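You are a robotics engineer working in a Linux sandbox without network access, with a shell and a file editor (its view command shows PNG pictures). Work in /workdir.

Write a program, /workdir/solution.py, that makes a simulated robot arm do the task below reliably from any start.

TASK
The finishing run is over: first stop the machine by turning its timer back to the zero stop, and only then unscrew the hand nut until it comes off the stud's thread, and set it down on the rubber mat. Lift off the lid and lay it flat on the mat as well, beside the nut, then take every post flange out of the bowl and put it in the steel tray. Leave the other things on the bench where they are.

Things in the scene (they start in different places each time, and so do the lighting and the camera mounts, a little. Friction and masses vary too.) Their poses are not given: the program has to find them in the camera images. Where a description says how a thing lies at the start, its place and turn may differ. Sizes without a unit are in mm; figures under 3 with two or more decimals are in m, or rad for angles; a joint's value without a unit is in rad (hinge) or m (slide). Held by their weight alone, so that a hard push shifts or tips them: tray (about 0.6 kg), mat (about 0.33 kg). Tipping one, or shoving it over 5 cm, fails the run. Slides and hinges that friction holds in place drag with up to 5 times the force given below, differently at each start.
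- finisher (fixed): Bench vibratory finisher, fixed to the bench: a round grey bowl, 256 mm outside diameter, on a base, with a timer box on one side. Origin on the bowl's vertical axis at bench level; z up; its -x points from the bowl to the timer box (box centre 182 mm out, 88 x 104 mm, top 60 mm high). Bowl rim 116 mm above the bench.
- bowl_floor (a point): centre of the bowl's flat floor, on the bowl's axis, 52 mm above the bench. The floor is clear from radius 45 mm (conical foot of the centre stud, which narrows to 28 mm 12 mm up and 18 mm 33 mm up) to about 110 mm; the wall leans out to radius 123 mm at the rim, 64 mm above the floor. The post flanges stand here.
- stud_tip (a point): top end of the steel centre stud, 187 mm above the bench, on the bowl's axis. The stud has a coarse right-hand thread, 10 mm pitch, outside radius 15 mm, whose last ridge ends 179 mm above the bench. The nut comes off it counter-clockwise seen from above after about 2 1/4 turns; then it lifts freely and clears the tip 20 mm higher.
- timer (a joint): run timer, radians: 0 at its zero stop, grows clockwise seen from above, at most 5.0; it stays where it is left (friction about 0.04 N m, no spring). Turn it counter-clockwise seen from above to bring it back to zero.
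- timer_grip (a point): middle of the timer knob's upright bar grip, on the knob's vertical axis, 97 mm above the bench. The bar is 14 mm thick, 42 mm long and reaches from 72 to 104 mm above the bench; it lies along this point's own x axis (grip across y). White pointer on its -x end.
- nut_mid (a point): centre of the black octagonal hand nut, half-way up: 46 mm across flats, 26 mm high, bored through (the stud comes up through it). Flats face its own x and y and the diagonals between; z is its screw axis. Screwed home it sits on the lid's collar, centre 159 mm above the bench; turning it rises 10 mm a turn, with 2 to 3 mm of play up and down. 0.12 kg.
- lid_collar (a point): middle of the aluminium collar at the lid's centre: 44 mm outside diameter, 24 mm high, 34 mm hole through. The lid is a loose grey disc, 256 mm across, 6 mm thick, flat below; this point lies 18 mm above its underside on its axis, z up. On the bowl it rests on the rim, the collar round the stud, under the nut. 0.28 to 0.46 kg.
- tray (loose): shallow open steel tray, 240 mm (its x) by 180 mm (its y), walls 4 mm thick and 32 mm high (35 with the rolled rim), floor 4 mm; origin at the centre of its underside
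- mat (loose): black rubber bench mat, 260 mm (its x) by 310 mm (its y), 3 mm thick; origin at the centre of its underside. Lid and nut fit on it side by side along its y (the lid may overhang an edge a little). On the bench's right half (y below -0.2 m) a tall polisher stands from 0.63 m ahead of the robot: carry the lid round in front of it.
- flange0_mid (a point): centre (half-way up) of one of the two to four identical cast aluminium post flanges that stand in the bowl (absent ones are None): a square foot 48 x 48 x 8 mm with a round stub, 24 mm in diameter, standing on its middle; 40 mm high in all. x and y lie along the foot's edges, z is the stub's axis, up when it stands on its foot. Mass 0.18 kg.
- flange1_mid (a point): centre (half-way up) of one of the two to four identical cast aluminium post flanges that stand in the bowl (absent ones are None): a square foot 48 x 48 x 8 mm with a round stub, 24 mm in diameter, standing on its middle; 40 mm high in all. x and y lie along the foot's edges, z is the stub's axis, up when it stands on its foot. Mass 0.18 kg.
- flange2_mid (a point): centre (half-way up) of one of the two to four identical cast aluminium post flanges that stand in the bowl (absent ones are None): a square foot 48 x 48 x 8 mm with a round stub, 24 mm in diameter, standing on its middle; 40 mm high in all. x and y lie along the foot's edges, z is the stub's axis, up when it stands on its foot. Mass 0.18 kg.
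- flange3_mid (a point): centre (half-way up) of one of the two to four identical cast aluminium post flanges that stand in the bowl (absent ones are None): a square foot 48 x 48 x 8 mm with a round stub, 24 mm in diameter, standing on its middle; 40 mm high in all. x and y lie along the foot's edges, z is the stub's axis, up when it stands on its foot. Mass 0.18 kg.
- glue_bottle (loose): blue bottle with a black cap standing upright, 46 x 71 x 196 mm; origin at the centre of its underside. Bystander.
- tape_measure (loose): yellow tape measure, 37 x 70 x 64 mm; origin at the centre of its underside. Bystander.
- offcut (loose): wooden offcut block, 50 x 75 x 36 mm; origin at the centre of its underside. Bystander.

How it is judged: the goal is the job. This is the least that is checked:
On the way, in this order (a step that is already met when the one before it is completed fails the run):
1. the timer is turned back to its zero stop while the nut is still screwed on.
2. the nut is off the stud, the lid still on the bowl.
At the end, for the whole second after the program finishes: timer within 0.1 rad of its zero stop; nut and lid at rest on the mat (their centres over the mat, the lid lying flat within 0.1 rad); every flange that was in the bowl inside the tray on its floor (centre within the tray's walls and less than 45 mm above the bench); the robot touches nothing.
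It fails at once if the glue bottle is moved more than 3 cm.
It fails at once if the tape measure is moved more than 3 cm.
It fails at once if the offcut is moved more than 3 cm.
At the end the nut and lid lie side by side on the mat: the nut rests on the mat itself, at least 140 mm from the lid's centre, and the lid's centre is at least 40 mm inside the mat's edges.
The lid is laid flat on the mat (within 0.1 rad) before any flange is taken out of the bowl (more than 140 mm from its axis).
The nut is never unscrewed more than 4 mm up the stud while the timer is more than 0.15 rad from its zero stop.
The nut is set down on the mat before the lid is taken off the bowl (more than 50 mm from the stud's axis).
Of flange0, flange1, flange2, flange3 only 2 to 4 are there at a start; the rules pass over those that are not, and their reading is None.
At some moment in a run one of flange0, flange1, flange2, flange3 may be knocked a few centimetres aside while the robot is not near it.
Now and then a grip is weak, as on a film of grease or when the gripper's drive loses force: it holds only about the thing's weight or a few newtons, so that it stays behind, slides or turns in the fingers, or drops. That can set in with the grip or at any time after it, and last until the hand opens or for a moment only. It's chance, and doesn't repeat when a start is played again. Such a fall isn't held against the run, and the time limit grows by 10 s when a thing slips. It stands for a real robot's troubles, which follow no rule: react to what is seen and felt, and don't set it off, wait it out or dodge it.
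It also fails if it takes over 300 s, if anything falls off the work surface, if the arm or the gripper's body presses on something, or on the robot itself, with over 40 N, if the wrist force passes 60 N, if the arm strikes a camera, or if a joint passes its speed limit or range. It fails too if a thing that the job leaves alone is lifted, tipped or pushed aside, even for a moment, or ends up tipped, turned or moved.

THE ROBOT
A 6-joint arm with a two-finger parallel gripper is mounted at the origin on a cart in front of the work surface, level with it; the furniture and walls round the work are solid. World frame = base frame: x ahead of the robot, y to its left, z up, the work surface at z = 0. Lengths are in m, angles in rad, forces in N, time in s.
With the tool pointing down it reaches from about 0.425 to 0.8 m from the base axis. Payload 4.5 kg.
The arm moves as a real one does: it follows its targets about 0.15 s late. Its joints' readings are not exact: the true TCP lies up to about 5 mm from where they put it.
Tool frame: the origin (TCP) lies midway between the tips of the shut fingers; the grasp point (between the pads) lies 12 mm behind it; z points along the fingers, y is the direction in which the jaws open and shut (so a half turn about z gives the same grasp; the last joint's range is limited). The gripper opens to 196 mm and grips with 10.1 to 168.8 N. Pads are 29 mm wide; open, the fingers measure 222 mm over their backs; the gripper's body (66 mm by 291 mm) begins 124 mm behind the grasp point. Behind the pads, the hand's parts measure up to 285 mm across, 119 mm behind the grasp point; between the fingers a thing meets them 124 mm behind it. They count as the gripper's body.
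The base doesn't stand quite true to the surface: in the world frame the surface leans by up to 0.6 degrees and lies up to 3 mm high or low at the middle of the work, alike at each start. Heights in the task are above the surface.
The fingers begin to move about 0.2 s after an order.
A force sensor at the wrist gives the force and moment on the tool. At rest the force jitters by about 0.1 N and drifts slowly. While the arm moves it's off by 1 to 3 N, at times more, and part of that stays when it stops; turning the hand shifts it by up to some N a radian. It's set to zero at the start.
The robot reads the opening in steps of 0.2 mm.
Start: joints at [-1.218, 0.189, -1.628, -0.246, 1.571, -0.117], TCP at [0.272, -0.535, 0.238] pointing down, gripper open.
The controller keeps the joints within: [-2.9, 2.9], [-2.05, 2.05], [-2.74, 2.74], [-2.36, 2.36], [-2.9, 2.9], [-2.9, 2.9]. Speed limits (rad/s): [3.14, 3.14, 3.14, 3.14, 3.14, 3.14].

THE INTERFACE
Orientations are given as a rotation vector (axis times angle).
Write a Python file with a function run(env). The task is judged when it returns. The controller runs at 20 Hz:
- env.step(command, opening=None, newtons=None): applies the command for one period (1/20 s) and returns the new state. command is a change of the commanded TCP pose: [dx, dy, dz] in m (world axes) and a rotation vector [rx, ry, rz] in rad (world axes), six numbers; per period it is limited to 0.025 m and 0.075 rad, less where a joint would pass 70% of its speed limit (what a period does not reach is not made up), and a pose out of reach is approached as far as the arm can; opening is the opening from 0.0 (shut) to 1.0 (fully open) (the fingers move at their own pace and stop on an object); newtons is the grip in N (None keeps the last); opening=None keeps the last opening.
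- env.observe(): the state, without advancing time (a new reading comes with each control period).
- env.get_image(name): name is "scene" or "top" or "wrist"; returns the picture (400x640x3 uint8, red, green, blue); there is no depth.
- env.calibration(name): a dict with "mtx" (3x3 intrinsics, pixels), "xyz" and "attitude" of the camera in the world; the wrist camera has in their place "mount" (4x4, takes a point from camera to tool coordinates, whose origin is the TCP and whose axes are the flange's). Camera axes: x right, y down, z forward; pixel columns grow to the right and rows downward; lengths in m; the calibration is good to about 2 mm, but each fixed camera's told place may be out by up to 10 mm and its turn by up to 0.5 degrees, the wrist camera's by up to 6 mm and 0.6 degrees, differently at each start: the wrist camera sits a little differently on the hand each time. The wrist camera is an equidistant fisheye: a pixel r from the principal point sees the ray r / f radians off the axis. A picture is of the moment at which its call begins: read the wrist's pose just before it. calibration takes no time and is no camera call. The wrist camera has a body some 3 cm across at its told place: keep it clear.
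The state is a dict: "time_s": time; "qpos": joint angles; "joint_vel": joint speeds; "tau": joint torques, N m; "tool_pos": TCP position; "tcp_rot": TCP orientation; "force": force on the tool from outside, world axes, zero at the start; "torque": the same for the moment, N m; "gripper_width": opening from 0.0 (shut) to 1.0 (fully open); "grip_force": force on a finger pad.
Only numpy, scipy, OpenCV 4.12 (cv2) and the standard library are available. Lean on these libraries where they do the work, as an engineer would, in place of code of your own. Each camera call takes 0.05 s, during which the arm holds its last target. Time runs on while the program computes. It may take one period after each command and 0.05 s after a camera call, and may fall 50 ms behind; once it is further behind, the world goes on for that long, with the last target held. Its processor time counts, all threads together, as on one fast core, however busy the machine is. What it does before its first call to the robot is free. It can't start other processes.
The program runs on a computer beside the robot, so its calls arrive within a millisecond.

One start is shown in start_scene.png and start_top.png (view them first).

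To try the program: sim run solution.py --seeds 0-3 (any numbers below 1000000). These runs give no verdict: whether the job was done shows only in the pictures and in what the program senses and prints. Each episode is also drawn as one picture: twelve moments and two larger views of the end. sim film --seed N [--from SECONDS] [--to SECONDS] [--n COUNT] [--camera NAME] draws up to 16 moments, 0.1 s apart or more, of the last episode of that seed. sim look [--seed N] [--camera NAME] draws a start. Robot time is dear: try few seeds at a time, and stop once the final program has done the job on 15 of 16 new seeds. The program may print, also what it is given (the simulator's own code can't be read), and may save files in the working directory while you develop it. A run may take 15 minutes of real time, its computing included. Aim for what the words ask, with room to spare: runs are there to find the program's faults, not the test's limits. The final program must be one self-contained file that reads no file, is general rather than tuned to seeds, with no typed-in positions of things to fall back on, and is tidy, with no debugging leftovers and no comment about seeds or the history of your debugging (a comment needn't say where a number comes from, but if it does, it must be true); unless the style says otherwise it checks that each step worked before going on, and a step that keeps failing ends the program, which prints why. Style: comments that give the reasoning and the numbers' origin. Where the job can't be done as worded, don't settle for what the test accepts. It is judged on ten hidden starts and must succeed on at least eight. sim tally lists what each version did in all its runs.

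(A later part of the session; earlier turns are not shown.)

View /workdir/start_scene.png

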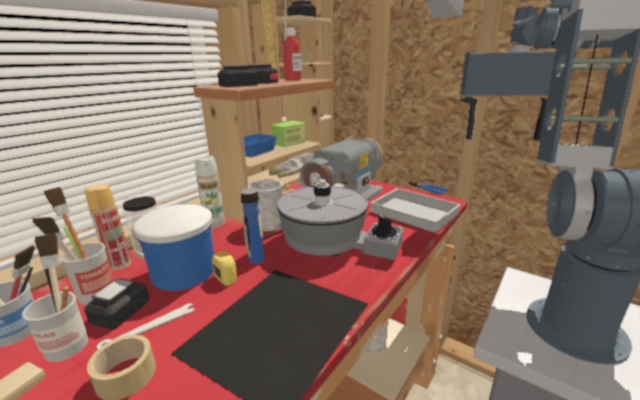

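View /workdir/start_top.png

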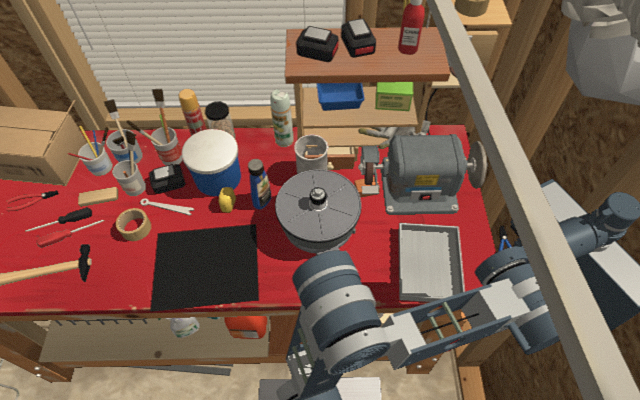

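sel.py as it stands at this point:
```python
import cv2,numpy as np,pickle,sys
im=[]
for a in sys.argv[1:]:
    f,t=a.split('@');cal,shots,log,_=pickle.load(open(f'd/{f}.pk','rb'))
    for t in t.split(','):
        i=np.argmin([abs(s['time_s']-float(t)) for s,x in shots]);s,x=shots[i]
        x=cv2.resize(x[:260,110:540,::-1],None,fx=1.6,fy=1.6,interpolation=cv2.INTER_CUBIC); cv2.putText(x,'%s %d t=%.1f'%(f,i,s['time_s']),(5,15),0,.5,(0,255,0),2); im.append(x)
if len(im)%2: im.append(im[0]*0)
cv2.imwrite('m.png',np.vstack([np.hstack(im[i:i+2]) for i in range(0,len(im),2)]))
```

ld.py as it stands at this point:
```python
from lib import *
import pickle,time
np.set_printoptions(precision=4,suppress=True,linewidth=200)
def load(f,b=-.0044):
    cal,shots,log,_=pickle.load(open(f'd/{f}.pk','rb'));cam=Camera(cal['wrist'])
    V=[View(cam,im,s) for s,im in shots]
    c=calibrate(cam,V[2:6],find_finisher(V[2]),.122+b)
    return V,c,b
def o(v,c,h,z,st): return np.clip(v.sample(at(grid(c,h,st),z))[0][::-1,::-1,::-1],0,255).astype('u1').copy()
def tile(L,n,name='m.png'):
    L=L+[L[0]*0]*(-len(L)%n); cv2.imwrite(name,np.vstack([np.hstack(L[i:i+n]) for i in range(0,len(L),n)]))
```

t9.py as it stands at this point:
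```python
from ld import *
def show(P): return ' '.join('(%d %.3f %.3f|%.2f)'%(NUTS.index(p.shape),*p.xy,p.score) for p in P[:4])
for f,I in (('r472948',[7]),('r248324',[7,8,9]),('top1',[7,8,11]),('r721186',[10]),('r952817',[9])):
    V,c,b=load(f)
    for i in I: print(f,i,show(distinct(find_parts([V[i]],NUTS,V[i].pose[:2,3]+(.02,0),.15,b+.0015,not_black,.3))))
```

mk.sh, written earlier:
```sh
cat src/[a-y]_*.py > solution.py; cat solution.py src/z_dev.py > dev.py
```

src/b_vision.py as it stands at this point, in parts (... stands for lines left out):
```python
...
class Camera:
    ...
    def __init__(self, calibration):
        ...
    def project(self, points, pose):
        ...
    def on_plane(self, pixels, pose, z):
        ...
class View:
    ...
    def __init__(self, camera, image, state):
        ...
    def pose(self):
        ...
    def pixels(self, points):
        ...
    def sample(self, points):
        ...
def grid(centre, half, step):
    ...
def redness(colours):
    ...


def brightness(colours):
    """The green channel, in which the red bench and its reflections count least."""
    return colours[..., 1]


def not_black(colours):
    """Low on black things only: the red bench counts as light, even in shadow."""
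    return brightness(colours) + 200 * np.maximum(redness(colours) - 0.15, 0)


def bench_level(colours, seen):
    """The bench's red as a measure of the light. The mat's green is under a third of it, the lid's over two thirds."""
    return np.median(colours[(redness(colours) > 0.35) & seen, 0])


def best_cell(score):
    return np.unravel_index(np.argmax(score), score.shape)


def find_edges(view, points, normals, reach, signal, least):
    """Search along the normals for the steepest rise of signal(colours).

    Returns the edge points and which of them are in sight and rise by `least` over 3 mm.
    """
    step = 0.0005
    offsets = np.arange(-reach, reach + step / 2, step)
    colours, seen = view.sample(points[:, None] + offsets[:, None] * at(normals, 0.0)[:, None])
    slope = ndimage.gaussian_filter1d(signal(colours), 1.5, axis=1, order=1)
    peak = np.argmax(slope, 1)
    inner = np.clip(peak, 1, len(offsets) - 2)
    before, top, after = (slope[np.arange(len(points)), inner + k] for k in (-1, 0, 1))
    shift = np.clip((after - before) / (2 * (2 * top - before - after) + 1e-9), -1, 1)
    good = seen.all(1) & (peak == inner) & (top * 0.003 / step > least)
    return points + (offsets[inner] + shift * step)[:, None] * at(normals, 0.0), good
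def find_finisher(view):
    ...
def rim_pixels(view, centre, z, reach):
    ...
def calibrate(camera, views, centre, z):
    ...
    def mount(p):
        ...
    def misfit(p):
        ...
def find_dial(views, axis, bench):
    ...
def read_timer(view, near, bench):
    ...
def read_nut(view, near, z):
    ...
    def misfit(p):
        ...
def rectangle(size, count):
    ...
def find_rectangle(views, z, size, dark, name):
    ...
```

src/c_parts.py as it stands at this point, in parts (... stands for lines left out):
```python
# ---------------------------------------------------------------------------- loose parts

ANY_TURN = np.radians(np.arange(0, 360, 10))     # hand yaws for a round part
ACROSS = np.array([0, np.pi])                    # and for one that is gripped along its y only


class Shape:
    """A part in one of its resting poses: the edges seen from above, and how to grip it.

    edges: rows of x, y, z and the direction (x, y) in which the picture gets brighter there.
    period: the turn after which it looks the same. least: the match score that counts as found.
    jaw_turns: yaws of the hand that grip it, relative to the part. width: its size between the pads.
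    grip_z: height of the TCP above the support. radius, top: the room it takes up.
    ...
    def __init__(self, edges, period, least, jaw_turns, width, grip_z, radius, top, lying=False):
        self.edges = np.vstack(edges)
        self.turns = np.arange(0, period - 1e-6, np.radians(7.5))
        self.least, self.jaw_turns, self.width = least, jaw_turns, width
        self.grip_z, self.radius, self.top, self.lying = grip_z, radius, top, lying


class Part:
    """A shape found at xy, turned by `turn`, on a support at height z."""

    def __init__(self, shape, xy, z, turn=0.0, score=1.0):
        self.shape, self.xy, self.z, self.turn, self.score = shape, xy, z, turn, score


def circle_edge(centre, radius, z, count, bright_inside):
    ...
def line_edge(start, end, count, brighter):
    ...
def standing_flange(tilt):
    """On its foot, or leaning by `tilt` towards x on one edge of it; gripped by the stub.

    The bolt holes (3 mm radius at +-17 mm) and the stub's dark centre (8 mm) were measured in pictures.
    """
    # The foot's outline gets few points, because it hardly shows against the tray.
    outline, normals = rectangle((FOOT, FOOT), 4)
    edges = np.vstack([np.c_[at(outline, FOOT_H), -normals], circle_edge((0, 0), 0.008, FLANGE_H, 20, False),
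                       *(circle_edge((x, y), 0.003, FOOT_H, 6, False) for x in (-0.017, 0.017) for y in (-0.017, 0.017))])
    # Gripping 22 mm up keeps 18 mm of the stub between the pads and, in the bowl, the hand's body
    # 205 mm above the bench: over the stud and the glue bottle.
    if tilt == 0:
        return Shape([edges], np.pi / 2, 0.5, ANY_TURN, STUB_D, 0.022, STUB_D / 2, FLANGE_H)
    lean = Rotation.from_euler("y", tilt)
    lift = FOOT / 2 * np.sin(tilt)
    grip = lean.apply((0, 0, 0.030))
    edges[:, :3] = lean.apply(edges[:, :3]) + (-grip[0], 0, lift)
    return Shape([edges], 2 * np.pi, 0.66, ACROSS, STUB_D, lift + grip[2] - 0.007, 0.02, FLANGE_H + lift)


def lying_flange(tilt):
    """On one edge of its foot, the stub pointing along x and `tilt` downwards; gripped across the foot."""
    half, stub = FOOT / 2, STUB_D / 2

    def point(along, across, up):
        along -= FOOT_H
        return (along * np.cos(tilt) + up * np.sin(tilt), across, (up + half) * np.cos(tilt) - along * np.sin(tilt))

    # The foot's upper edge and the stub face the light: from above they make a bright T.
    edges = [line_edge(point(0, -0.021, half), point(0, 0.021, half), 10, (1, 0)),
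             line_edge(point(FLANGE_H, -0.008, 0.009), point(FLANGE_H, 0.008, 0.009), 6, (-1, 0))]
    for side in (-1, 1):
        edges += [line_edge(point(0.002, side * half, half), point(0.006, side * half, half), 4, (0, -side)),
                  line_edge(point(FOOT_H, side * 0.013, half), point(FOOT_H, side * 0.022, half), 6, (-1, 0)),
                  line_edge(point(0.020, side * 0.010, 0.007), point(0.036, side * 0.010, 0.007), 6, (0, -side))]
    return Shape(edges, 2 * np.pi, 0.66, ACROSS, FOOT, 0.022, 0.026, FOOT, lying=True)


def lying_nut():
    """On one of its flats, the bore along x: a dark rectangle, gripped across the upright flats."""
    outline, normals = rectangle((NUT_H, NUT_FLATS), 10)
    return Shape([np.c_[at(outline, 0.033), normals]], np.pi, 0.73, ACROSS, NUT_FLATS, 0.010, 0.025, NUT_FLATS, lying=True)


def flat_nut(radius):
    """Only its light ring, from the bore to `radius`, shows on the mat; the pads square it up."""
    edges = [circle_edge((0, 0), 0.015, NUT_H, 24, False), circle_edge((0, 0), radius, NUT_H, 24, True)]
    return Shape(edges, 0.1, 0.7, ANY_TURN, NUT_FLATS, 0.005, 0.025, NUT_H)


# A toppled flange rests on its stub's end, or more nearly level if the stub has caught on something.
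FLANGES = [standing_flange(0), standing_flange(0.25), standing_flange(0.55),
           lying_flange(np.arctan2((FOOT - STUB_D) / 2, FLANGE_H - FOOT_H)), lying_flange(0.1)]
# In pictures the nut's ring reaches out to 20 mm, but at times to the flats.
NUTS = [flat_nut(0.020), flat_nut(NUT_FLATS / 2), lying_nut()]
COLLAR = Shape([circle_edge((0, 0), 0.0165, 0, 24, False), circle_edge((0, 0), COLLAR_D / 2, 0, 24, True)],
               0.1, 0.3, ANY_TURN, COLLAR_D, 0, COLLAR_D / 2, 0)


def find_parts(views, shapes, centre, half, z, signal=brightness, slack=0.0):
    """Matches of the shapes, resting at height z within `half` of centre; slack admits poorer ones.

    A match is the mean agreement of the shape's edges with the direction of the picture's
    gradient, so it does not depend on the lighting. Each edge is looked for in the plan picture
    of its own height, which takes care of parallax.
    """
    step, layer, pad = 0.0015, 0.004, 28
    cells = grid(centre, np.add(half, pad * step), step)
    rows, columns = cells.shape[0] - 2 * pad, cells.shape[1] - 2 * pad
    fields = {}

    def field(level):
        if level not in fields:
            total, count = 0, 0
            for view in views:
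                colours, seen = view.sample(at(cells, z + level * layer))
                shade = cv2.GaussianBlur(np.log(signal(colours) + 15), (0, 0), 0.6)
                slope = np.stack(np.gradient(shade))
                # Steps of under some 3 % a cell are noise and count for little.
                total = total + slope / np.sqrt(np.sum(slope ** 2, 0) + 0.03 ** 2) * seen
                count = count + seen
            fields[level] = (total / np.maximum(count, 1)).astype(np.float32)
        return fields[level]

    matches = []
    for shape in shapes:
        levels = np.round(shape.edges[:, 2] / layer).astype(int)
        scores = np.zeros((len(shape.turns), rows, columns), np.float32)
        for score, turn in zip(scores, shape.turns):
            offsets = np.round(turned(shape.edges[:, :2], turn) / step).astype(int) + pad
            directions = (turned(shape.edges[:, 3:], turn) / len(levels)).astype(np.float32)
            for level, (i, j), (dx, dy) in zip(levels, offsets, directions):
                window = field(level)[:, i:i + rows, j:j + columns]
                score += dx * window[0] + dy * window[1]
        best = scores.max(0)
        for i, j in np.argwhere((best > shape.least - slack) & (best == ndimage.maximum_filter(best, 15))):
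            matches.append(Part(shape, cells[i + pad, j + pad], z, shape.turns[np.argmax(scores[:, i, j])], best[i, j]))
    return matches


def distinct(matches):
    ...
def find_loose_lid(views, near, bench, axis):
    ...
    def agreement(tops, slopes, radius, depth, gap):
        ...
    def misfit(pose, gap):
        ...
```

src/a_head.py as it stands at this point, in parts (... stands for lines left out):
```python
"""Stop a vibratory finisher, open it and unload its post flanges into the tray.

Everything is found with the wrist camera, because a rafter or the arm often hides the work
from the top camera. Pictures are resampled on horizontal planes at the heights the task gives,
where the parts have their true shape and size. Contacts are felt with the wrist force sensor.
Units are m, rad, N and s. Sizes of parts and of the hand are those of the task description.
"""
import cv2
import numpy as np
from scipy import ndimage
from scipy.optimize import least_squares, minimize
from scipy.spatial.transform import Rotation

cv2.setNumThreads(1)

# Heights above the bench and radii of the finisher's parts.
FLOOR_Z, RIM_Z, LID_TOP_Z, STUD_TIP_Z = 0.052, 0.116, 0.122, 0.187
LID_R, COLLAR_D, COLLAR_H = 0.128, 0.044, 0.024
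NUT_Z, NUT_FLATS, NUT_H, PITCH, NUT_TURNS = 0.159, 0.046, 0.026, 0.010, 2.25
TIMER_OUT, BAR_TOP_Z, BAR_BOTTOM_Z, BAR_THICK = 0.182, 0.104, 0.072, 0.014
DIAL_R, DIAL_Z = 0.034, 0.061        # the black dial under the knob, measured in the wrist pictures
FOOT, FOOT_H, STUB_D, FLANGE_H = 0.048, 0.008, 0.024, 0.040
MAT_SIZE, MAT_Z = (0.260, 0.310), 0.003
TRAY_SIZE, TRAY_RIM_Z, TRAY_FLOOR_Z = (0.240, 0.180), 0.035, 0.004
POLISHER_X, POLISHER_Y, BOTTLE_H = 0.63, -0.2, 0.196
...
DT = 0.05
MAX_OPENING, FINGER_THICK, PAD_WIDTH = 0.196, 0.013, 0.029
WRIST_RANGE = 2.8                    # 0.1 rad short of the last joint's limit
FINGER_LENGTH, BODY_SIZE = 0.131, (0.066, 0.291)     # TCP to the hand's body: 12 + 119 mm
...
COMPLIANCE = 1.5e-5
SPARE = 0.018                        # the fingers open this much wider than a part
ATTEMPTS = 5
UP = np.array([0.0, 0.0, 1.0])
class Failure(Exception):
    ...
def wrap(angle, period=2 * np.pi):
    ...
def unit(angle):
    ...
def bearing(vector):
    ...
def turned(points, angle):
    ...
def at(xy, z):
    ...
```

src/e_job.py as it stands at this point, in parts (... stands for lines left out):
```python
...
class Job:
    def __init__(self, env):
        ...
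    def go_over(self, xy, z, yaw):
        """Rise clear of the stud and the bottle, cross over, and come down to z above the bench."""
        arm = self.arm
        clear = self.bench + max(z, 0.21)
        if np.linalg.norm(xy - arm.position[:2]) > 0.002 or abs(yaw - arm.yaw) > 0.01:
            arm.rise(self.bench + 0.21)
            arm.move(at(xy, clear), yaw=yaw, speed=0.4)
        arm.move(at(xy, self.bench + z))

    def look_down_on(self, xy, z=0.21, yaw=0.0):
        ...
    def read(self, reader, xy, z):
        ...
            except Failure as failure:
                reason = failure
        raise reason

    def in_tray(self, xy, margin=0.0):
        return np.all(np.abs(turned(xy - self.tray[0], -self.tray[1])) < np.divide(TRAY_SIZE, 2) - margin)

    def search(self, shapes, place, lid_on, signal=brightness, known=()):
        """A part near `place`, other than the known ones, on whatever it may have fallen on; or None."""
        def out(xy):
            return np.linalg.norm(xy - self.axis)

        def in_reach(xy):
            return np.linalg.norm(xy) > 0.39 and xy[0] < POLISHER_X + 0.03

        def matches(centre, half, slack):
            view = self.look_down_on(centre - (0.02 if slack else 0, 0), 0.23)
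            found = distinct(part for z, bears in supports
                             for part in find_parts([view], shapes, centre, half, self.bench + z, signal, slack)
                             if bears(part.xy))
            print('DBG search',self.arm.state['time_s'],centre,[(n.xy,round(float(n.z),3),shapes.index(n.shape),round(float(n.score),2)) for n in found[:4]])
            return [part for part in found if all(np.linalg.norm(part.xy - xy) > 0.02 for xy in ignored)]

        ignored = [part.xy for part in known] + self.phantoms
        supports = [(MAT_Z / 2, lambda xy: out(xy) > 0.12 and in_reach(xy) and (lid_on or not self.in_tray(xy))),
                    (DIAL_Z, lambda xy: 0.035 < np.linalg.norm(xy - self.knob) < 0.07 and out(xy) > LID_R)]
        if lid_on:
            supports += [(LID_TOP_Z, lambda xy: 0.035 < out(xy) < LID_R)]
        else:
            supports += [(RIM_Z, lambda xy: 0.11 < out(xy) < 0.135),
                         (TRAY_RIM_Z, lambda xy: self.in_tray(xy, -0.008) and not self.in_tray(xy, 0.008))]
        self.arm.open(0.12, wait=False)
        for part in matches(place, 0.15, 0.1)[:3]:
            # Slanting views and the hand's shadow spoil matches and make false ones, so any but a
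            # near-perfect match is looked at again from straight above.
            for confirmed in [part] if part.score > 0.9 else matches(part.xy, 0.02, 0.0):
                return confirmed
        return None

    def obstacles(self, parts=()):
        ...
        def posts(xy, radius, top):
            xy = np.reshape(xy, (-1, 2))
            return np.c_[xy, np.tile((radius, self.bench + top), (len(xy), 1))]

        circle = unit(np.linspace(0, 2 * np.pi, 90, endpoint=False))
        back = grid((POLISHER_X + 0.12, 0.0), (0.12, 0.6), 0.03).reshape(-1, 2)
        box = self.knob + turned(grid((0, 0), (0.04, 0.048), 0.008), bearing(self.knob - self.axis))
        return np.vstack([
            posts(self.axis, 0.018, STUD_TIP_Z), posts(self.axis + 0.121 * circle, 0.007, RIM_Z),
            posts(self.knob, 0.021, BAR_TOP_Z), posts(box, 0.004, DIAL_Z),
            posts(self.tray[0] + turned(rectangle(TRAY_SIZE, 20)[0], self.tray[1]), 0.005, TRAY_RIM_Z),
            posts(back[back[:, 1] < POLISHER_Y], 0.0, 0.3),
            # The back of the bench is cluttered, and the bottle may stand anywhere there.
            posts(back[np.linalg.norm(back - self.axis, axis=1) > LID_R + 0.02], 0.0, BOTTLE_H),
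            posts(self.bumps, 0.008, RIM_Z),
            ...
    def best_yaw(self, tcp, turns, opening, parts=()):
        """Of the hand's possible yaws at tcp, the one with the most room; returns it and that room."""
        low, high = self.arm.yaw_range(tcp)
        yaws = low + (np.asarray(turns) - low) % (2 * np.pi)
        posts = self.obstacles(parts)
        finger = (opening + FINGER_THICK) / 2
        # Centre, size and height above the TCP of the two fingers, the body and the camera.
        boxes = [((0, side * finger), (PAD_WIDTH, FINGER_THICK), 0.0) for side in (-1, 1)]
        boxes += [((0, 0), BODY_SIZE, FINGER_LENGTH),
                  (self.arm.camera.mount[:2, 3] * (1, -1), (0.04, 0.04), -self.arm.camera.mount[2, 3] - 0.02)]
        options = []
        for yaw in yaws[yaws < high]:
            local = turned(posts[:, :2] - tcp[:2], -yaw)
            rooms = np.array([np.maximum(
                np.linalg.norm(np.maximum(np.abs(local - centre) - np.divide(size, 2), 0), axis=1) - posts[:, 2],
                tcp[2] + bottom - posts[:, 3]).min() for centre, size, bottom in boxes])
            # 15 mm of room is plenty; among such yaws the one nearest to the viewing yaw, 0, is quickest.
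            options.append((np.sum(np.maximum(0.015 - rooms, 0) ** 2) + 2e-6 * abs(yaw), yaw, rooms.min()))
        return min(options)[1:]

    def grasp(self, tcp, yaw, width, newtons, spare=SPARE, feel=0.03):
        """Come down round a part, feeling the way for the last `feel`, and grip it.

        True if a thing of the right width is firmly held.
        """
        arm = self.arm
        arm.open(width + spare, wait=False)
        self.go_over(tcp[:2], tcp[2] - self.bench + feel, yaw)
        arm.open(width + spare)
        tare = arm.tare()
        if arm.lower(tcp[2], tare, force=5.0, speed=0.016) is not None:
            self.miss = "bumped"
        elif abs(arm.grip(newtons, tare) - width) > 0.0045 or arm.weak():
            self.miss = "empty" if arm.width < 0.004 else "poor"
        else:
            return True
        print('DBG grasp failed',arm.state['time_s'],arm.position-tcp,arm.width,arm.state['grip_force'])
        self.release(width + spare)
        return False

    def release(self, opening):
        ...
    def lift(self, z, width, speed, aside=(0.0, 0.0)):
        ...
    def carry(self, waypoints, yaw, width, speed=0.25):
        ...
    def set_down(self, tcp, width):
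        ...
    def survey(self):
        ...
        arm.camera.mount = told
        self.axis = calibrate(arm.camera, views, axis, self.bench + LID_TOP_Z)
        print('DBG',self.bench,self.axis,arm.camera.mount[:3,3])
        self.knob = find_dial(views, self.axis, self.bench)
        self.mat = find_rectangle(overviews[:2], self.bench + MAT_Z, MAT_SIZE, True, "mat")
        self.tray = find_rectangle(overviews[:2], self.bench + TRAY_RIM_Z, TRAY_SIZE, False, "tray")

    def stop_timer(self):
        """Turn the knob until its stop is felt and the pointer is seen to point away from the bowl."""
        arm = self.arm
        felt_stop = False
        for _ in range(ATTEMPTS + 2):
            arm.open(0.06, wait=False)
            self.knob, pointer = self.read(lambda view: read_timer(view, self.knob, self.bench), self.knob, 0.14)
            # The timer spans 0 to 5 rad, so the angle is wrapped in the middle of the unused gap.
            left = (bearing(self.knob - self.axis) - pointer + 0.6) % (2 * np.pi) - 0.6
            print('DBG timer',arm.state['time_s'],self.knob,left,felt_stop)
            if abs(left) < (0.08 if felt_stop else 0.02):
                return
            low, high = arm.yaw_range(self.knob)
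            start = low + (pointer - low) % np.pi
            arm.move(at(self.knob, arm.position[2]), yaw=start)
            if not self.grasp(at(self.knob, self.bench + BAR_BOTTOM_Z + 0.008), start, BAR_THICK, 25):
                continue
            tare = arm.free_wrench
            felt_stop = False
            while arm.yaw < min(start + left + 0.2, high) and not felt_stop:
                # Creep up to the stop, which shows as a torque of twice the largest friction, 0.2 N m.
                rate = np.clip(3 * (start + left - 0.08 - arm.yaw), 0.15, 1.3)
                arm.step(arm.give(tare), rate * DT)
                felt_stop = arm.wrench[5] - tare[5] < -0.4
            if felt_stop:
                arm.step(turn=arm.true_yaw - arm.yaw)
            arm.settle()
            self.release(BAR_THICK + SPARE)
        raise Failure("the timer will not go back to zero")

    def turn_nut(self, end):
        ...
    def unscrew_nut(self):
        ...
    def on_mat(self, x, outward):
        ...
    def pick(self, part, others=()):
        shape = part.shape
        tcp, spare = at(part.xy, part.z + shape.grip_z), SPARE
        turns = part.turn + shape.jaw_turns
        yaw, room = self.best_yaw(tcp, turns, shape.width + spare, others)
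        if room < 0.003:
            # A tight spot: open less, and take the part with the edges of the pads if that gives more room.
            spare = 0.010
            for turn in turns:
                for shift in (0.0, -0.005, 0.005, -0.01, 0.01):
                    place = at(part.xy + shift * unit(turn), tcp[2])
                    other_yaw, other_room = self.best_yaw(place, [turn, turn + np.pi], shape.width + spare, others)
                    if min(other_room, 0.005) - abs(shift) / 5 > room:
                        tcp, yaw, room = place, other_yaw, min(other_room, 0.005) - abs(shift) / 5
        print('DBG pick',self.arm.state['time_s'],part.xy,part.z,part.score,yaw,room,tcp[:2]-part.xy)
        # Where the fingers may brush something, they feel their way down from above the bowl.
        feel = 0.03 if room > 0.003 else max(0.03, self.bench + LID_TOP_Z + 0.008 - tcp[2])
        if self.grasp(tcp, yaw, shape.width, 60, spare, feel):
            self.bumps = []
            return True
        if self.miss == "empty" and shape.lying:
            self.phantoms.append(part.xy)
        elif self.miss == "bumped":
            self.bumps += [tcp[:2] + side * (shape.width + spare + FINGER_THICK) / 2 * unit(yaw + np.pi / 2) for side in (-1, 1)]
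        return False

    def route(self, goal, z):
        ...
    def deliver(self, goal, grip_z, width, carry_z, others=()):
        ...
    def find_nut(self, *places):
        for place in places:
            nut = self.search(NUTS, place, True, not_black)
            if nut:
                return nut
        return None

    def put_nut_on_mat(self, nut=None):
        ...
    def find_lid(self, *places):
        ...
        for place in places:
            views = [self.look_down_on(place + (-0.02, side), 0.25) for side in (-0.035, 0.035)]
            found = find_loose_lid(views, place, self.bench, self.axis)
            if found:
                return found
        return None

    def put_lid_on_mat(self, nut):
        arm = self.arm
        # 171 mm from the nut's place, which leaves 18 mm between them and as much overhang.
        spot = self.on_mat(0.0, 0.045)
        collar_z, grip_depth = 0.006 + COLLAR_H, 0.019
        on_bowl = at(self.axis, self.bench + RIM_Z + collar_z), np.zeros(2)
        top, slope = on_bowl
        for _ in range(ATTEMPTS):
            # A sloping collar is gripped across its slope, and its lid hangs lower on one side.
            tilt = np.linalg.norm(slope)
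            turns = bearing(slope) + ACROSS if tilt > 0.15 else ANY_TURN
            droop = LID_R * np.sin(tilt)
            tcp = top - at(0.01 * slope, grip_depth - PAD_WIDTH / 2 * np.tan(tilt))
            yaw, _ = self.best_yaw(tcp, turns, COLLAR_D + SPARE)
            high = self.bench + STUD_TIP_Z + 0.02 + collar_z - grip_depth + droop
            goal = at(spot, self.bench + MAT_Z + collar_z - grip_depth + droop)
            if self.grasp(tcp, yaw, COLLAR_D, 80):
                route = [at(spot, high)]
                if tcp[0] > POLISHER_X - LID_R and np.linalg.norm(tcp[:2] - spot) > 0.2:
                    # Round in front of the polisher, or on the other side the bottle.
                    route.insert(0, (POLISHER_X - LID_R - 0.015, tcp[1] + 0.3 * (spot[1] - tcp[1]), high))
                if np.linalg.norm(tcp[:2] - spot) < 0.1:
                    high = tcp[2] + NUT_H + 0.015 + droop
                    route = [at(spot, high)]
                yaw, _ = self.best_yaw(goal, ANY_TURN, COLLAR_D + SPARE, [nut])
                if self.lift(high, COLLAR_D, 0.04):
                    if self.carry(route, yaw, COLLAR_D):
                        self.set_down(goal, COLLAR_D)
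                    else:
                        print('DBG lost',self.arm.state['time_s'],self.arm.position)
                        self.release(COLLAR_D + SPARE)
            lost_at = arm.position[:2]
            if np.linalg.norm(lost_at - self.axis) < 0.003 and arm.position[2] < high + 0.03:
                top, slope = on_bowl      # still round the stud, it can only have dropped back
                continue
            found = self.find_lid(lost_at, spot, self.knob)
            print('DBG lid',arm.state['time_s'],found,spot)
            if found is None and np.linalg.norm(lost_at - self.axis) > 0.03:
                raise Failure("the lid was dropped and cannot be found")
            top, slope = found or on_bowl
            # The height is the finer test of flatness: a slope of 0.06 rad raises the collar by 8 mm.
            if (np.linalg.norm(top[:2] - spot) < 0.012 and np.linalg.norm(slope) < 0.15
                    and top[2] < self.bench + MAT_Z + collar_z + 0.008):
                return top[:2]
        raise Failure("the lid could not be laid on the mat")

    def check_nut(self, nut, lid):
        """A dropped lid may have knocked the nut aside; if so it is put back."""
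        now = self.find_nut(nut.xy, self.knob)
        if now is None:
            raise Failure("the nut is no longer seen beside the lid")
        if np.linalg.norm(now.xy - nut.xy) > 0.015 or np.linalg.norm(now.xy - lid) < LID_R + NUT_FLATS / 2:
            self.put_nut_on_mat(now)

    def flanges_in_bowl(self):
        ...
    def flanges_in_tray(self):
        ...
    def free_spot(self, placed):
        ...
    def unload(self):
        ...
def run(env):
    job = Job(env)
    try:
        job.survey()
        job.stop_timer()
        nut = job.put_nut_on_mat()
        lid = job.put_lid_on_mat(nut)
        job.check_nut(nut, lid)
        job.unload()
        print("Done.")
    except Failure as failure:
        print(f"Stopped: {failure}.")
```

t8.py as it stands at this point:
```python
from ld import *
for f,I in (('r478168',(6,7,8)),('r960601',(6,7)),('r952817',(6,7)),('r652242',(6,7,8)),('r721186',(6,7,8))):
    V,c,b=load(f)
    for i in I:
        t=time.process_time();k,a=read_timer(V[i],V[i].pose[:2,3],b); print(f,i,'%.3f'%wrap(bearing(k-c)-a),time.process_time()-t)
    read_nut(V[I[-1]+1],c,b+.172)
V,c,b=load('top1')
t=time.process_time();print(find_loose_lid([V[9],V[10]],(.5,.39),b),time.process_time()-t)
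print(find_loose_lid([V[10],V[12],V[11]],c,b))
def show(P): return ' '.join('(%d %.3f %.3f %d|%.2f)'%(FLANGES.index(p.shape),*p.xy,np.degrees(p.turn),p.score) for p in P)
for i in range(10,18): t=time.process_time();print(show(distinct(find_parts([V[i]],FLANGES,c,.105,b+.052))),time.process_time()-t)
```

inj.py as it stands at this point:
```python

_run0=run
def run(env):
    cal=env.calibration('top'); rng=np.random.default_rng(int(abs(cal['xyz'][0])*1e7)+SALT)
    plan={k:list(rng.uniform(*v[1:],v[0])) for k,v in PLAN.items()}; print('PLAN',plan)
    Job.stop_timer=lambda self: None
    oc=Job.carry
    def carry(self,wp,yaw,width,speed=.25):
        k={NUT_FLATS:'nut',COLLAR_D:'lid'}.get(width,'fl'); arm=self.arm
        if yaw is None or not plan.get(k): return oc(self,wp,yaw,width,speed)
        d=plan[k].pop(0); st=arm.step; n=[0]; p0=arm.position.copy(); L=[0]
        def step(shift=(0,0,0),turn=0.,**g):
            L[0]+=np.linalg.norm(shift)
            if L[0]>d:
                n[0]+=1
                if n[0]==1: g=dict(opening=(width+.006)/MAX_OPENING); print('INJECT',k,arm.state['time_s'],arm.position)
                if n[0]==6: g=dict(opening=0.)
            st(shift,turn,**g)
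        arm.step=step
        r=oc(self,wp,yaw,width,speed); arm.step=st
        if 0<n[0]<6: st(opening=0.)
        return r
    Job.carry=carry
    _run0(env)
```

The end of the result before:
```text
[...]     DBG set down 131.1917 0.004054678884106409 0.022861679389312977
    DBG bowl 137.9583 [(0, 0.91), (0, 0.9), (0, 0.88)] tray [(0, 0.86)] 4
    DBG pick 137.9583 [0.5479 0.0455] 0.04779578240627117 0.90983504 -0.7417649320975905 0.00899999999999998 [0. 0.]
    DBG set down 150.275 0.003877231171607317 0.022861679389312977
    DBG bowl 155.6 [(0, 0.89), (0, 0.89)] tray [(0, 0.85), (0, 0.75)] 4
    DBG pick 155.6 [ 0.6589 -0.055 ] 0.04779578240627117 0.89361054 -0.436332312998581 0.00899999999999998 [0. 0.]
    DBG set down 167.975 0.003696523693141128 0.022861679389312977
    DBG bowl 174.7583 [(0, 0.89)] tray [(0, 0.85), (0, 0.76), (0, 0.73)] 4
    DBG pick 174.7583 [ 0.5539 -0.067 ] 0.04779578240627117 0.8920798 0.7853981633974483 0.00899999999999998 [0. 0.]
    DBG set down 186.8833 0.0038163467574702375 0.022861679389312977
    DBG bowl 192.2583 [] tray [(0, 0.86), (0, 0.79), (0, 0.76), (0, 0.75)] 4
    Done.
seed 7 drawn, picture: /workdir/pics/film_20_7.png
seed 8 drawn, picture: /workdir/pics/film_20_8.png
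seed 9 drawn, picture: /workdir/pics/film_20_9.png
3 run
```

```bash
cd /workdir; python3 sel.py r472948@53.6,56.1,60.5,62.5 r248324@51.9,59.5 r235271@77.6,98.2
```

View /workdir/m.png

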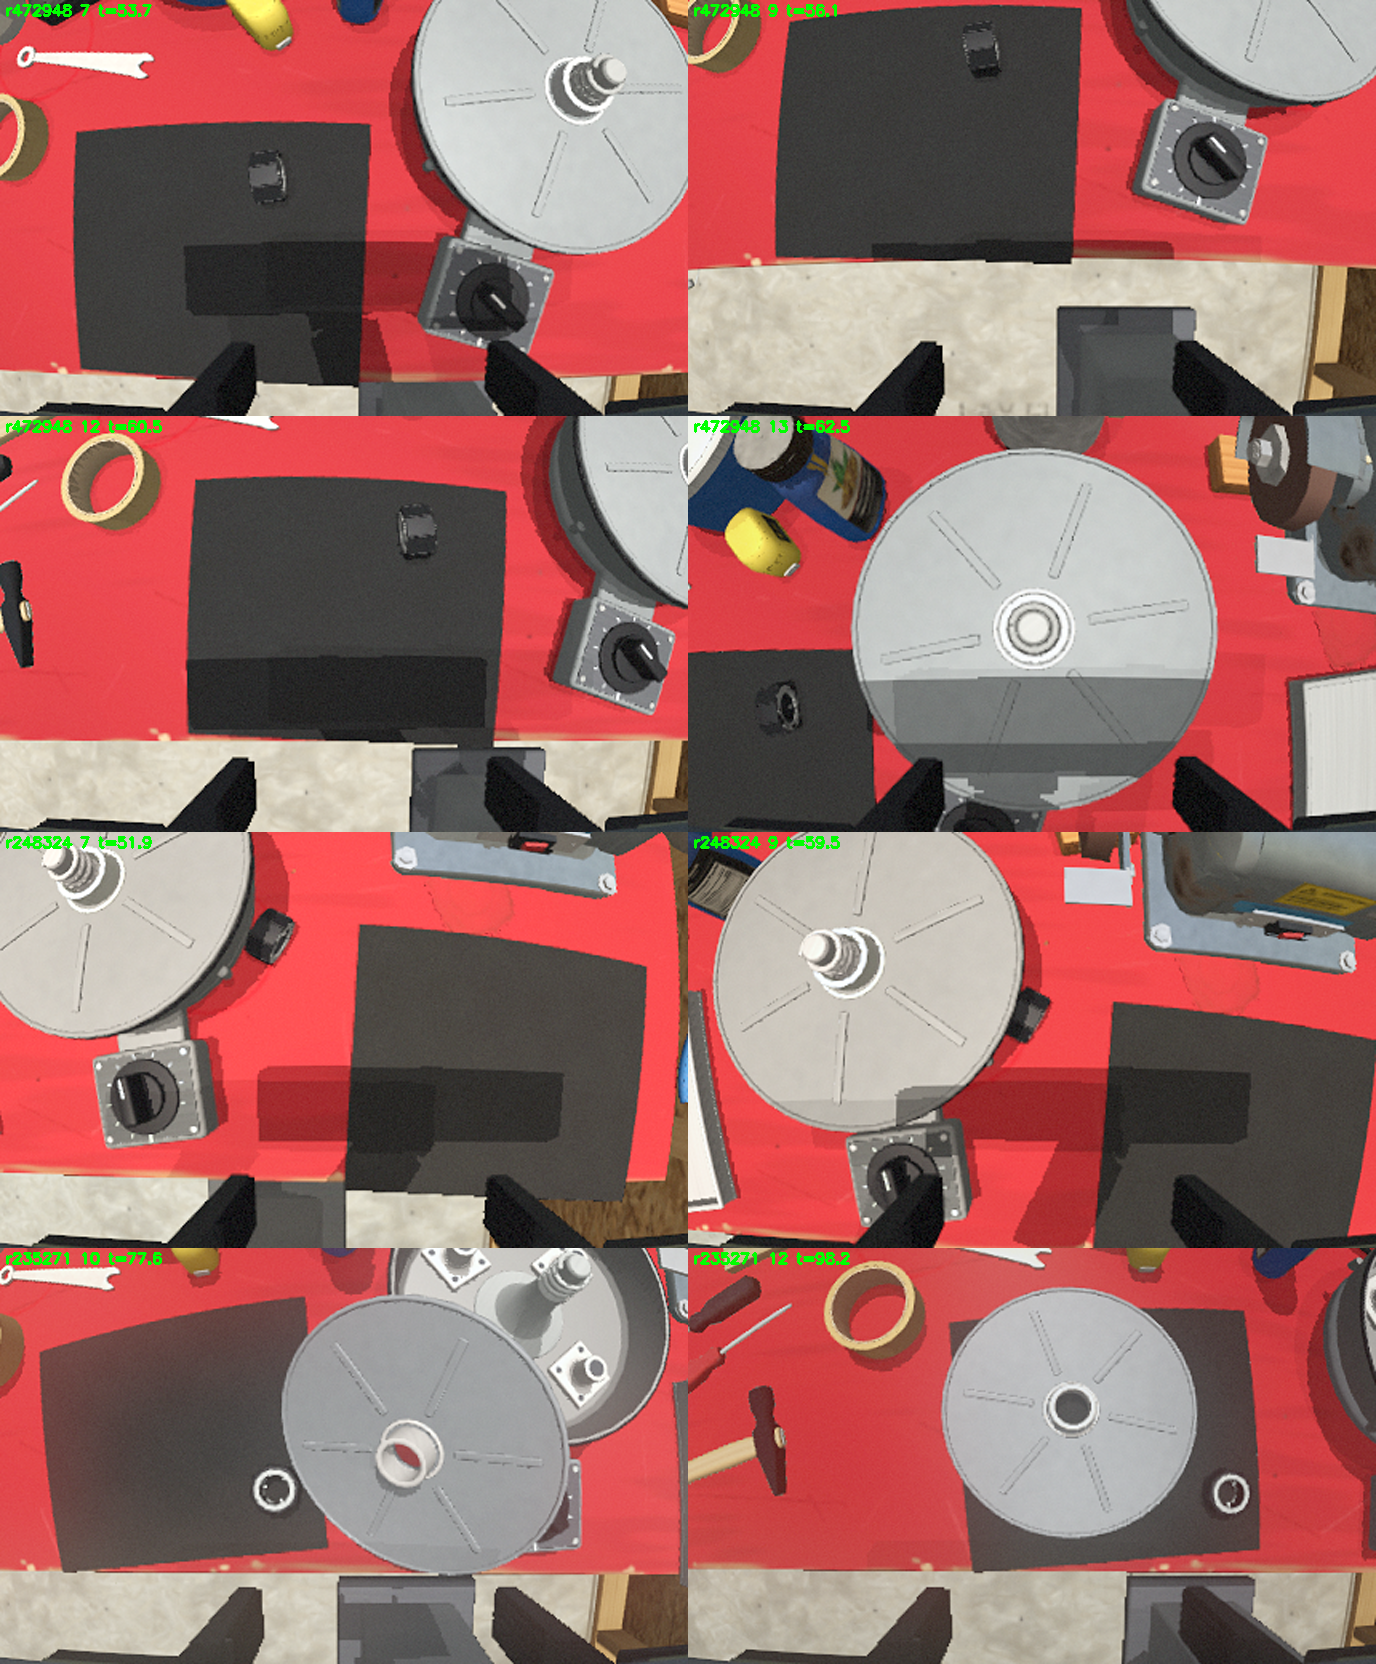

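```bash
cd /workdir; python3 - <<'E'
s=open('src/b_vision.py').read()
a=s.index('def not_black');b=s.index('def bench_level')
s=s[:a]+s[b:]
open('src/b_vision.py','w').write(s)
s=open('src/c_parts.py').read()
a=s.index('class Shape');b=s.index('class Part')
s=s[:a]+'''def not_black(colours):
    """For a plan picture: low on black things only. The red bench counts as light even in shadow, and
    patches of glare narrower than the nut are wiped out."""
    light = brightness(colours) + 200 * np.maximum(redness(colours) - 0.15, 0)
    return cv2.morphologyEx(light, cv2.MORPH_OPEN, cv2.getStructuringElement(cv2.MORPH_ELLIPSE, (17, 17)))


@dataclass(eq=False)
class Shape:
    """A part in one of its resting poses: its edges as seen from above, and how to grip it."""
    edges: np.ndarray           # rows of x, y, z and the direction (x, y) in which it gets lighter there
    period: float               # the turn after which it looks the same; 0 if it is round
    least: float                # match score that counts as found: between those of true and false matches
    width: float = 0.0          # size between the pads
    grip_z: float = 0.0         # height of the TCP above the support
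    jaw_turns: tuple = ANY_TURN
    leeway: float = 0.011       # how far off the pads' middle it can still be gripped
    radius: float = 0.025       # the room it takes up, at the height of the fingers
    top: float = FOOT
    lying: bool = False         # on its side, where its plain outline is more easily mistaken
    signal: object = brightness


'''+s[b:]
s=s.replace("ANY_TURN = np.radians(np.arange(0, 360, 10))     #","ANY_TURN = tuple(np.radians(range(0, 360, 10)))  #").replace("ACROSS = np.array([0, np.pi])                    #","ACROSS = (0.0, np.pi)                            #")
s=s.replace("Shape([edges], np.pi / 2, 0.5, ANY_TURN, STUB_D, 0.022, STUB_D / 2, FLANGE_H)","Shape(edges, np.pi / 2, 0.5, STUB_D, 0.022, radius=STUB_D / 2, top=FLANGE_H)")
s=s.replace("Shape([edges], 2 * np.pi, 0.66, ACROSS, STUB_D, lift + grip[2] - 0.007, 0.02, FLANGE_H + lift)","Shape(edges, 2 * np.pi, 0.66, STUB_D, lift + grip[2] - 0.007, ACROSS, radius=0.02)")
s=s.replace("Shape(edges, 2 * np.pi, 0.66, ACROSS, FOOT, 0.022, 0.026, FOOT, lying=True)","Shape(np.vstack(edges), 2 * np.pi, 0.66, FOOT, 0.022, ACROSS, lying=True)")
s=s.replace("Shape([np.c_[at(outline, 0.033), normals]], np.pi, 0.73, ACROSS, NUT_FLATS, 0.010, 0.025, NUT_FLATS, lying=True)","Shape(np.c_[at(outline, 0.033), normals], np.pi, 0.73, NUT_FLATS, 0.010, ACROSS, leeway=0.02,\n                 lying=True, signal=not_black)")
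s=s.replace("Shape(edges, 0.1, 0.7, ANY_TURN, NUT_FLATS, 0.005, 0.025, NUT_H)","Shape(np.vstack(edges), 0, 0.7, NUT_FLATS, 0.005, leeway=0.015, top=NUT_H)")
a=s.index('COLLAR = Shape');b=s.index('\n\n\ndef find_parts')
s=s[:a]+"COLLAR = Shape(np.vstack([circle_edge((0, 0), 0.0165, 0, 24, False), circle_edge((0, 0), COLLAR_D / 2, 0, 24, True)]), 0, 0.3)"+s[b:]
s=s.replace("z, signal=brightness, slack","z, slack")
a=s.index('    fields = {}');b=s.index('    matches = []')
s=s[:a]+'''
    @cache
    def field(level, signal):
        total, count = 0, 0
        for view in views:
            colours, seen = view.sample(at(cells, z + level * layer))
            slope = np.stack(np.gradient(cv2.GaussianBlur(np.log(signal(colours) + 15), (0, 0), 0.6)))
            # Steps of under some 3 % a cell are noise and count for little.
            total = total + slope / np.sqrt(np.sum(slope ** 2, 0) + 0.03 ** 2) * seen
            count = count + seen
        return (total / np.maximum(count, 1)).astype(np.float32)

'''+s[b:]
s=s.replace("field(level)[","field(level, shape.signal)[").replace("shape.turns","turns").replace("        levels = np.round","        turns = np.arange(0, max(shape.period - 1e-6, 1e-6), np.radians(7.5))\n        levels = np.round")
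open('src/c_parts.py','w').write(s)
s=open('src/a_head.py').read()
s=s.replace("import cv2\n","from dataclasses import dataclass\nfrom functools import cache\n\nimport cv2\n",1)
open('src/a_head.py','w').write(s)
s=open('src/e_job.py').read()
s=s.replace("lid_on, signal=brightness, known","lid_on, known").replace("self.bench + z, signal, slack","self.bench + z, slack").replace("place, True, not_black)","place, True)")
s=s.replace("part.turn + shape.jaw_turns","np.add(part.turn, shape.jaw_turns)").replace("bearing(slope) + ACROSS","np.add(bearing(slope), ACROSS)")
s=s.replace("for shift in (0.0, -0.005, 0.005, -0.01, 0.01):","for shift in np.linspace(-shape.leeway, shape.leeway, 7):")
s=s.replace('''                    if min(other_room, 0.005) - abs(shift) / 5 > room:
                        tcp, yaw, room = place, other_yaw, min(other_room, 0.005) - abs(shift) / 5''','''                    other_room = min(other_room, 0.005) - abs(shift) / 8
                    if other_room > room:
                        tcp, yaw, room = place, other_yaw, other_room''')
s=s.replace('''            rooms = np.array([np.maximum(
                np.linalg.norm(np.maximum(np.abs(local - centre) - np.divide(size, 2), 0), axis=1) - posts[:, 2],
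                tcp[2] + bottom - posts[:, 3]).min() for centre, size, bottom in boxes])
''','''            rooms = []
            for centre, size, bottom in boxes:
                beyond = np.abs(local - centre) - np.divide(size, 2)
                beside = np.linalg.norm(np.maximum(beyond, 0), axis=1) + np.minimum(beyond.max(1), 0) - posts[:, 2]
                rooms.append(np.maximum(beside, tcp[2] + bottom - posts[:, 3]).min())
''').replace("np.maximum(0.015 - rooms, 0) ** 2) + 2e-6 * abs(yaw), yaw, rooms.min())","np.minimum(np.subtract(rooms, 0.015), 0) ** 2) + 2e-6 * abs(yaw), yaw, min(rooms))")
s=s.replace("posts(self.bumps, 0.008, RIM_Z)","posts(self.bumps, 0.0, RIM_Z)")
# lid
a=s.index('    def put_lid_on_mat');b=s.index('    def check_nut')
s=s[:a]+'''    def move_lid(self, top, slope, spot, nut):
        """Take the lid, whose collar's top and slope are given, to `spot` on the mat."""
        arm = self.arm
        # A sloping collar is gripped across its slope, and its lid hangs lower on one side.
        tilt = np.linalg.norm(slope)
        turns = np.add(bearing(slope), ACROSS) if tilt > 0.15 else ANY_TURN
        tcp = top - at(0.01 * slope, 0.019 - PAD_WIDTH / 2 * np.tan(tilt))
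        hang = COLLAR_TOP - 0.019 + LID_R * np.sin(tilt)      # from the TCP down to the lid's lowest point
        yaw, _ = self.best_yaw(tcp, turns, COLLAR_D + SPARE)
        goal = at(spot, self.bench + MAT_Z + hang)
        end_yaw, _ = self.best_yaw(goal, ANY_TURN, COLLAR_D + SPARE, [nut])
        # Let go on its low edge, a sloping lid falls flat a little uphill of the hand.
        goal[:2] += turned(slope, end_yaw - yaw) * 0.04
        near = np.linalg.norm(tcp[:2] - spot) < 0.1
        high = self.bench + hang + (NUT_FLATS + 0.015 if near else STUD_TIP_Z + 0.02)
        route = [at(goal[:2], high)]
        if tcp[0] > POLISHER_X - LID_R and not near:
            # Round in front of the polisher or, on the other side, the bottle.
            route.insert(0, (POLISHER_X - LID_R - 0.015, tcp[1] + 0.3 * (spot[1] - tcp[1]), high))
        if self.grasp(tcp, yaw, COLLAR_D, 80) and self.lift(high, COLLAR_D, 0.04):
            if self.carry(route, end_yaw, COLLAR_D):
                self.set_down(goal, COLLAR_D)
            else:
                print('DBG lost',self.arm.state['time_s'],self.arm.position)
                self.release(COLLAR_D + SPARE)

    def put_lid_on_mat(self, nut):
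        """Returns the lid's centre as seen on the mat."""
        # 171 mm from the nut's place, which leaves 18 mm between them and as much overhang.
        spot = self.on_mat(0.0, 0.045)
        top, slope = on_bowl = at(self.axis, self.bench + RIM_Z + COLLAR_TOP), np.zeros(2)
        for _ in range(ATTEMPTS):
            self.move_lid(top, slope, spot, nut)
            here = self.arm.position[:2]
            # A lid that never left the stud has dropped back round it.
            at_stud = np.linalg.norm(here - self.axis) < 0.03
            if at_stud and self.arm.position[2] < self.bench + STUD_TIP_Z + 0.04:
                continue
            found = self.find_lid(here) if at_stud else self.find_lid(here, spot, self.knob)
            print('DBG lid',self.arm.state['time_s'],found,spot)
            if not (found or at_stud):
                raise Failure("the lid was dropped and cannot be found")
            top, slope = found or on_bowl
            # The height is the finer test of flatness: a slope of 0.06 rad raises the collar by 8 mm.
            if (np.linalg.norm(top[:2] - spot) < 0.012 and np.linalg.norm(slope) < 0.15
                    and top[2] < self.bench + MAT_Z + COLLAR_TOP + 0.008):
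                return top[:2]
        raise Failure("the lid could not be laid on the mat")

'''+s[b:]
s=s.replace('''        arm = self.arm
        # A sloping collar''','''        # A sloping collar''')
s=s.replace('''    def stop_timer(self):
''','''    def stop_timer(self, felt_stop=False):
''').replace("        arm = self.arm\n        felt_stop = False\n","        arm = self.arm\n")
s=s.replace("        job.unload()\n","        job.unload()\n        job.stop_timer(felt_stop=True)      # in case something has fallen on the knob\n")
open('src/e_job.py','w').write(s)
s=open('src/a_head.py').read()
s=s.replace("LID_R, COLLAR_D, COLLAR_H = 0.128, 0.044, 0.024","LID_R, COLLAR_D, COLLAR_H, COLLAR_TOP = 0.128, 0.044, 0.024, 0.030      # the last above the lid's underside")
open('src/a_head.py','w').write(s)
E
sed -i 's/lambda self: None/lambda self,**k: None/' inj.py
cat src/[abc]_*.py > lib.py; cat > t9.py <<'E'
from ld import *
def show(P): return ' '.join('(%d %.3f %.3f %d|%.2f)'%(NUTS.index(p.shape),*p.xy,np.degrees(p.turn),p.score) for p in P[:4])
for f,I in (('r472948',[7,8,9,12]),('r248324',[7,8,9,10]),('top1',[7,8,11]),('r721186',[10]),('r952817',[9])):
    V,c,b=load(f)
    for i in I: print(f,i,show(distinct(find_parts([V[i]],NUTS,V[i].pose[:2,3]+(.02,0),.15,b+.0015,.3))))
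E
python3 t9.py
```

```text
r472948 7 (2 0.550 0.275 97|0.69) (2 0.523 0.105 135|0.59) (2 0.685 0.272 0|0.57) (2 0.573 0.140 112|0.54)
r472948 8 (2 0.438 0.071 119|0.78) (2 0.368 0.204 90|0.71) (2 0.557 0.111 127|0.60) (2 0.546 0.272 97|0.58)
r472948 9 (2 0.439 0.076 45|0.78) (2 0.286 0.195 82|0.60) (2 0.358 0.216 7|0.57) (2 0.542 0.267 82|0.55)
r472948 12 (2 0.546 0.277 97|0.71) (2 0.392 0.471 90|0.53) (2 0.578 0.211 0|0.50) (2 0.584 0.462 90|0.50)
r248324 7 (2 0.583 -0.111 59|0.75) (2 0.431 -0.058 105|0.55) (2 0.566 -0.076 52|0.54) (2 0.437 -0.199 90|0.54)
r248324 8 (2 0.583 -0.112 59|0.83) (2 0.736 -0.178 172|0.58) (2 0.701 -0.258 112|0.56) (2 0.623 0.039 37|0.52)
r248324 9 (2 0.582 -0.112 67|0.92) (2 0.702 -0.260 127|0.61) (2 0.515 -0.199 90|0.53) (2 0.581 -0.211 0|0.50)
r248324 10 (2 0.582 -0.112 59|0.88) (2 0.703 -0.259 112|0.61) (2 0.520 -0.197 90|0.56) (2 0.732 -0.178 0|0.55)
top1 7 (2 0.532 -0.120 67|0.96) (2 0.740 -0.167 97|0.62) (2 0.479 -0.029 119|0.44) (2 0.572 -0.276 172|0.44)
top1 8 (2 0.533 -0.120 67|0.89) (2 0.591 -0.072 82|0.57) (2 0.738 -0.153 22|0.50) (2 0.630 -0.072 105|0.50)
top1 11 (2 0.531 -0.120 67|0.96) (2 0.681 0.017 149|0.68) (1 0.546 0.002 0|0.56) (2 0.735 -0.180 165|0.51)
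r721186 10 (0 0.401 -0.225 0|0.98) (2 0.455 -0.085 82|0.69) (2 0.358 -0.226 90|0.50) (2 0.551 -0.195 90|0.49)
r952817 9 (0 0.467 0.164 0|0.98) (2 0.556 0.077 112|0.53) (2 0.415 0.153 0|0.50) (2 0.428 0.081 157|0.50)
```

```bash
cd /workdir; sed -i 's/np.pi, 0.73, NUT/np.pi, 0.66, NUT/' src/c_parts.py; python3 - <<'E'
s=open('src/e_job.py').read()
s=s.replace('''        def in_reach(xy):
            return np.linalg.norm(xy) > 0.39 and xy[0] < POLISHER_X + 0.03
''','''        def open_bench(xy):
            return (np.linalg.norm(xy) > 0.39 and xy[0] < POLISHER_X + 0.03 and out(xy) > 0.12
                    and np.linalg.norm(xy - self.knob) > 0.06 and (lid_on or not self.in_tray(xy)))
''').replace('''(MAT_Z / 2, lambda xy: out(xy) > 0.12 and in_reach(xy) and (lid_on or not self.in_tray(xy))),''','''(MAT_Z / 2, open_bench),''')
open('src/e_job.py','w').write(s)
E
. ./f.sh; sh mk.sh; mkinj 0 "{'nut':(1,.02,.2),'fl':(2,.05,.3)}"; sim run dev2.py --seeds 7-8 | grep -v 'stroke\|DBG dial\|DBG mat\|DBG tray\|DBG nut 9\|lid fits' | cut -c1-240
```

```text
seed 7: ran (161.53 s, 4.53 s of it while the program computed)
  peaks (forces smoothed over 0.04 s; joint_speed as a share of its limit): {'wrist_N': 14.8, 'joint_speed': 0.55}
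  printed:
    REC r472948
    PLAN {'nut': [np.float64(0.14069613587115257)], 'fl': [np.float64(0.26213715422462225), np.float64(0.2320642094262414)]}
    DBG -0.004569122668036968 [0.6165 0.0265] [ 0.0783 -0.0124 -0.2451]
    DBG nut off 49.3167 2.633537886737281 0.045723358778625954 0.0005000000000000282
    INJECT nut 50.1667 [0.5837 0.1275 0.1465]
    DBG lost 50.7167 [0.535  0.2027 0.1419]
    DBG search 53.6667 [0.535  0.2027] [(array([0.568 , 0.2402]), -0.003, 0, 0.99), (array([0.412 , 0.2132]), -0.003, 2, 0.64), (array([0.541 , 0.1217]), -0.003, 2, 0.59)]
    DBG pick 53.6667 [0.568  0.2402] -0.003069122668036968 0.9889708 0.0 0.021500000000000005 [0. 0.]
    DBG set down 65.9667 -0.00019555425300915238 0.04762849872773537
    DBG search 68.6667 [0.4118 0.2266] [(array([0.4103, 0.2266]), -0.003, 0, 0.98), (array([0.3578, 0.2146]), -0.003, 2, 0.57)]
    DBG set down 83.1667 -0.0021050164813538243 0.04210359287531806
    DBG lid 87.1167 (array([0.483 , 0.3815, 0.0257]), array([0.0121, 0.0071])) [0.4816 0.3826]
    DBG search 89.3417 [0.4103 0.2266] [(array([0.4118, 0.2266]), -0.003, 0, 0.99), (array([0.4793, 0.3751]), -0.003, 2, 0.78), (array([0.5138, 0.0991]), 0.117, 2, 0.58), (array([0.4448, 0.1156]), 0.056, 2, 0.58)]
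    DBG bowl 91.2417 [(0, 0.98), (0, 0.95), (0, 0.92)] tray [] 3
    DBG pick 91.2417 [ 0.5475 -0.011 ] 0.04743087733196303 0.9752177 0.43633231299858233 0.013337399101102276 [0. 0.]
    INJECT fl 99.9667 [ 0.5334 -0.2543  0.1584]
    DBG bowl 107.0917 [(0, 0.95), (0, 0.92)] tray [(0, 0.84)] 3
    DBG pick 107.0917 [0.6825 0.0655] 0.04743087733196303 0.94780874 0.43633231299858233 0.00899999999999998 [0. 0.]
    INJECT fl 114.6167 [ 0.5813 -0.1042  0.1584]
    DBG lost 115.1667 [ 0.4974 -0.21    0.1584]
    DBG bowl 120.025 [(0, 0.92)] tray [(0, 0.83)] 3
    DBG search 121.9417 [ 0.4974 -0.21  ] [(array([ 0.5334, -0.129 ]), -0.003, 0, 0.92), (array([ 0.3654, -0.1875]), -0.003, 3, 0.58), (array([ 0.5739, -0.255 ]), 0.03, 3, 0.58)]
    DBG pick 121.9417 [ 0.5334 -0.129 ] -0.003069122668036968 0.92472047 0.3490658503988646 0.015718969884751632 [0. 0.]
    DBG set down 135.275 0.003992520314079692 0.022861679389312977
    DBG bowl 140.65 [(0, 0.92)] tray [(0, 0.87), (0, 0.84)] 3
    DBG pick 140.65 [0.5505 0.073 ] 0.04743087733196303 0.91867095 -0.6544984694978737 0.00899999999999998 [0. 0.]
    DBG set down 153.0333 0.004083826377449307 0.022861679389312977
    DBG bowl 159.9167 [] tray [(0, 0.86), (0, 0.85), (0, 0.8)] 3
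    Done.
seed 8: ran (74.27 s, 0.72 s of it while the program computed)
  peaks (forces smoothed over 0.04 s; joint_speed as a share of its limit): {'wrist_N': 14.58, 'joint_speed': 0.46}
  printed:
    REC r248324
    PLAN {'nut': [np.float64(0.17725574027988555)], 'fl': [np.float64(0.22521188968277034), np.float64(0.055711766896461554)]}
    DBG -0.004507159196583926 [0.6199 0.0168] [ 0.0797 -0.0122 -0.2452]
    DBG nut off 56.7167 2.311641877067139 0.045723358778625954 0.0028885915398357
    INJECT nut 57.7167 [ 0.5762 -0.1177  0.1444]
    DBG lost 58.2667 [ 0.5014 -0.1811  0.1444]
    DBG search 61.0167 [ 0.5014 -0.1811] [(array([ 0.4414, -0.0701]), 0.056, 2, 0.62)]
    DBG search 62.4 [ 0.4414 -0.0701] []
    DBG search 63.9 [ 0.4074 -0.2209] [(array([ 0.3549, -0.2059]), -0.003, 2, 0.7)]
    DBG search 65.0417 [ 0.3549 -0.2059] []
    DBG search 66.6917 [ 0.4389 -0.0022] []
    DBG search 68.675 [ 0.4611 -0.339 ] []
    DBG nut 6 1.1322229
    DBG nut 53 1.0135069
    DBG nut 51 1.0180107
    Stopped: the nut is not seen on the stud.
seed 7 drawn, picture: /workdir/pics/film_22_7.png
seed 8 drawn, picture: /workdir/pics/film_22_8.png
2 run
```

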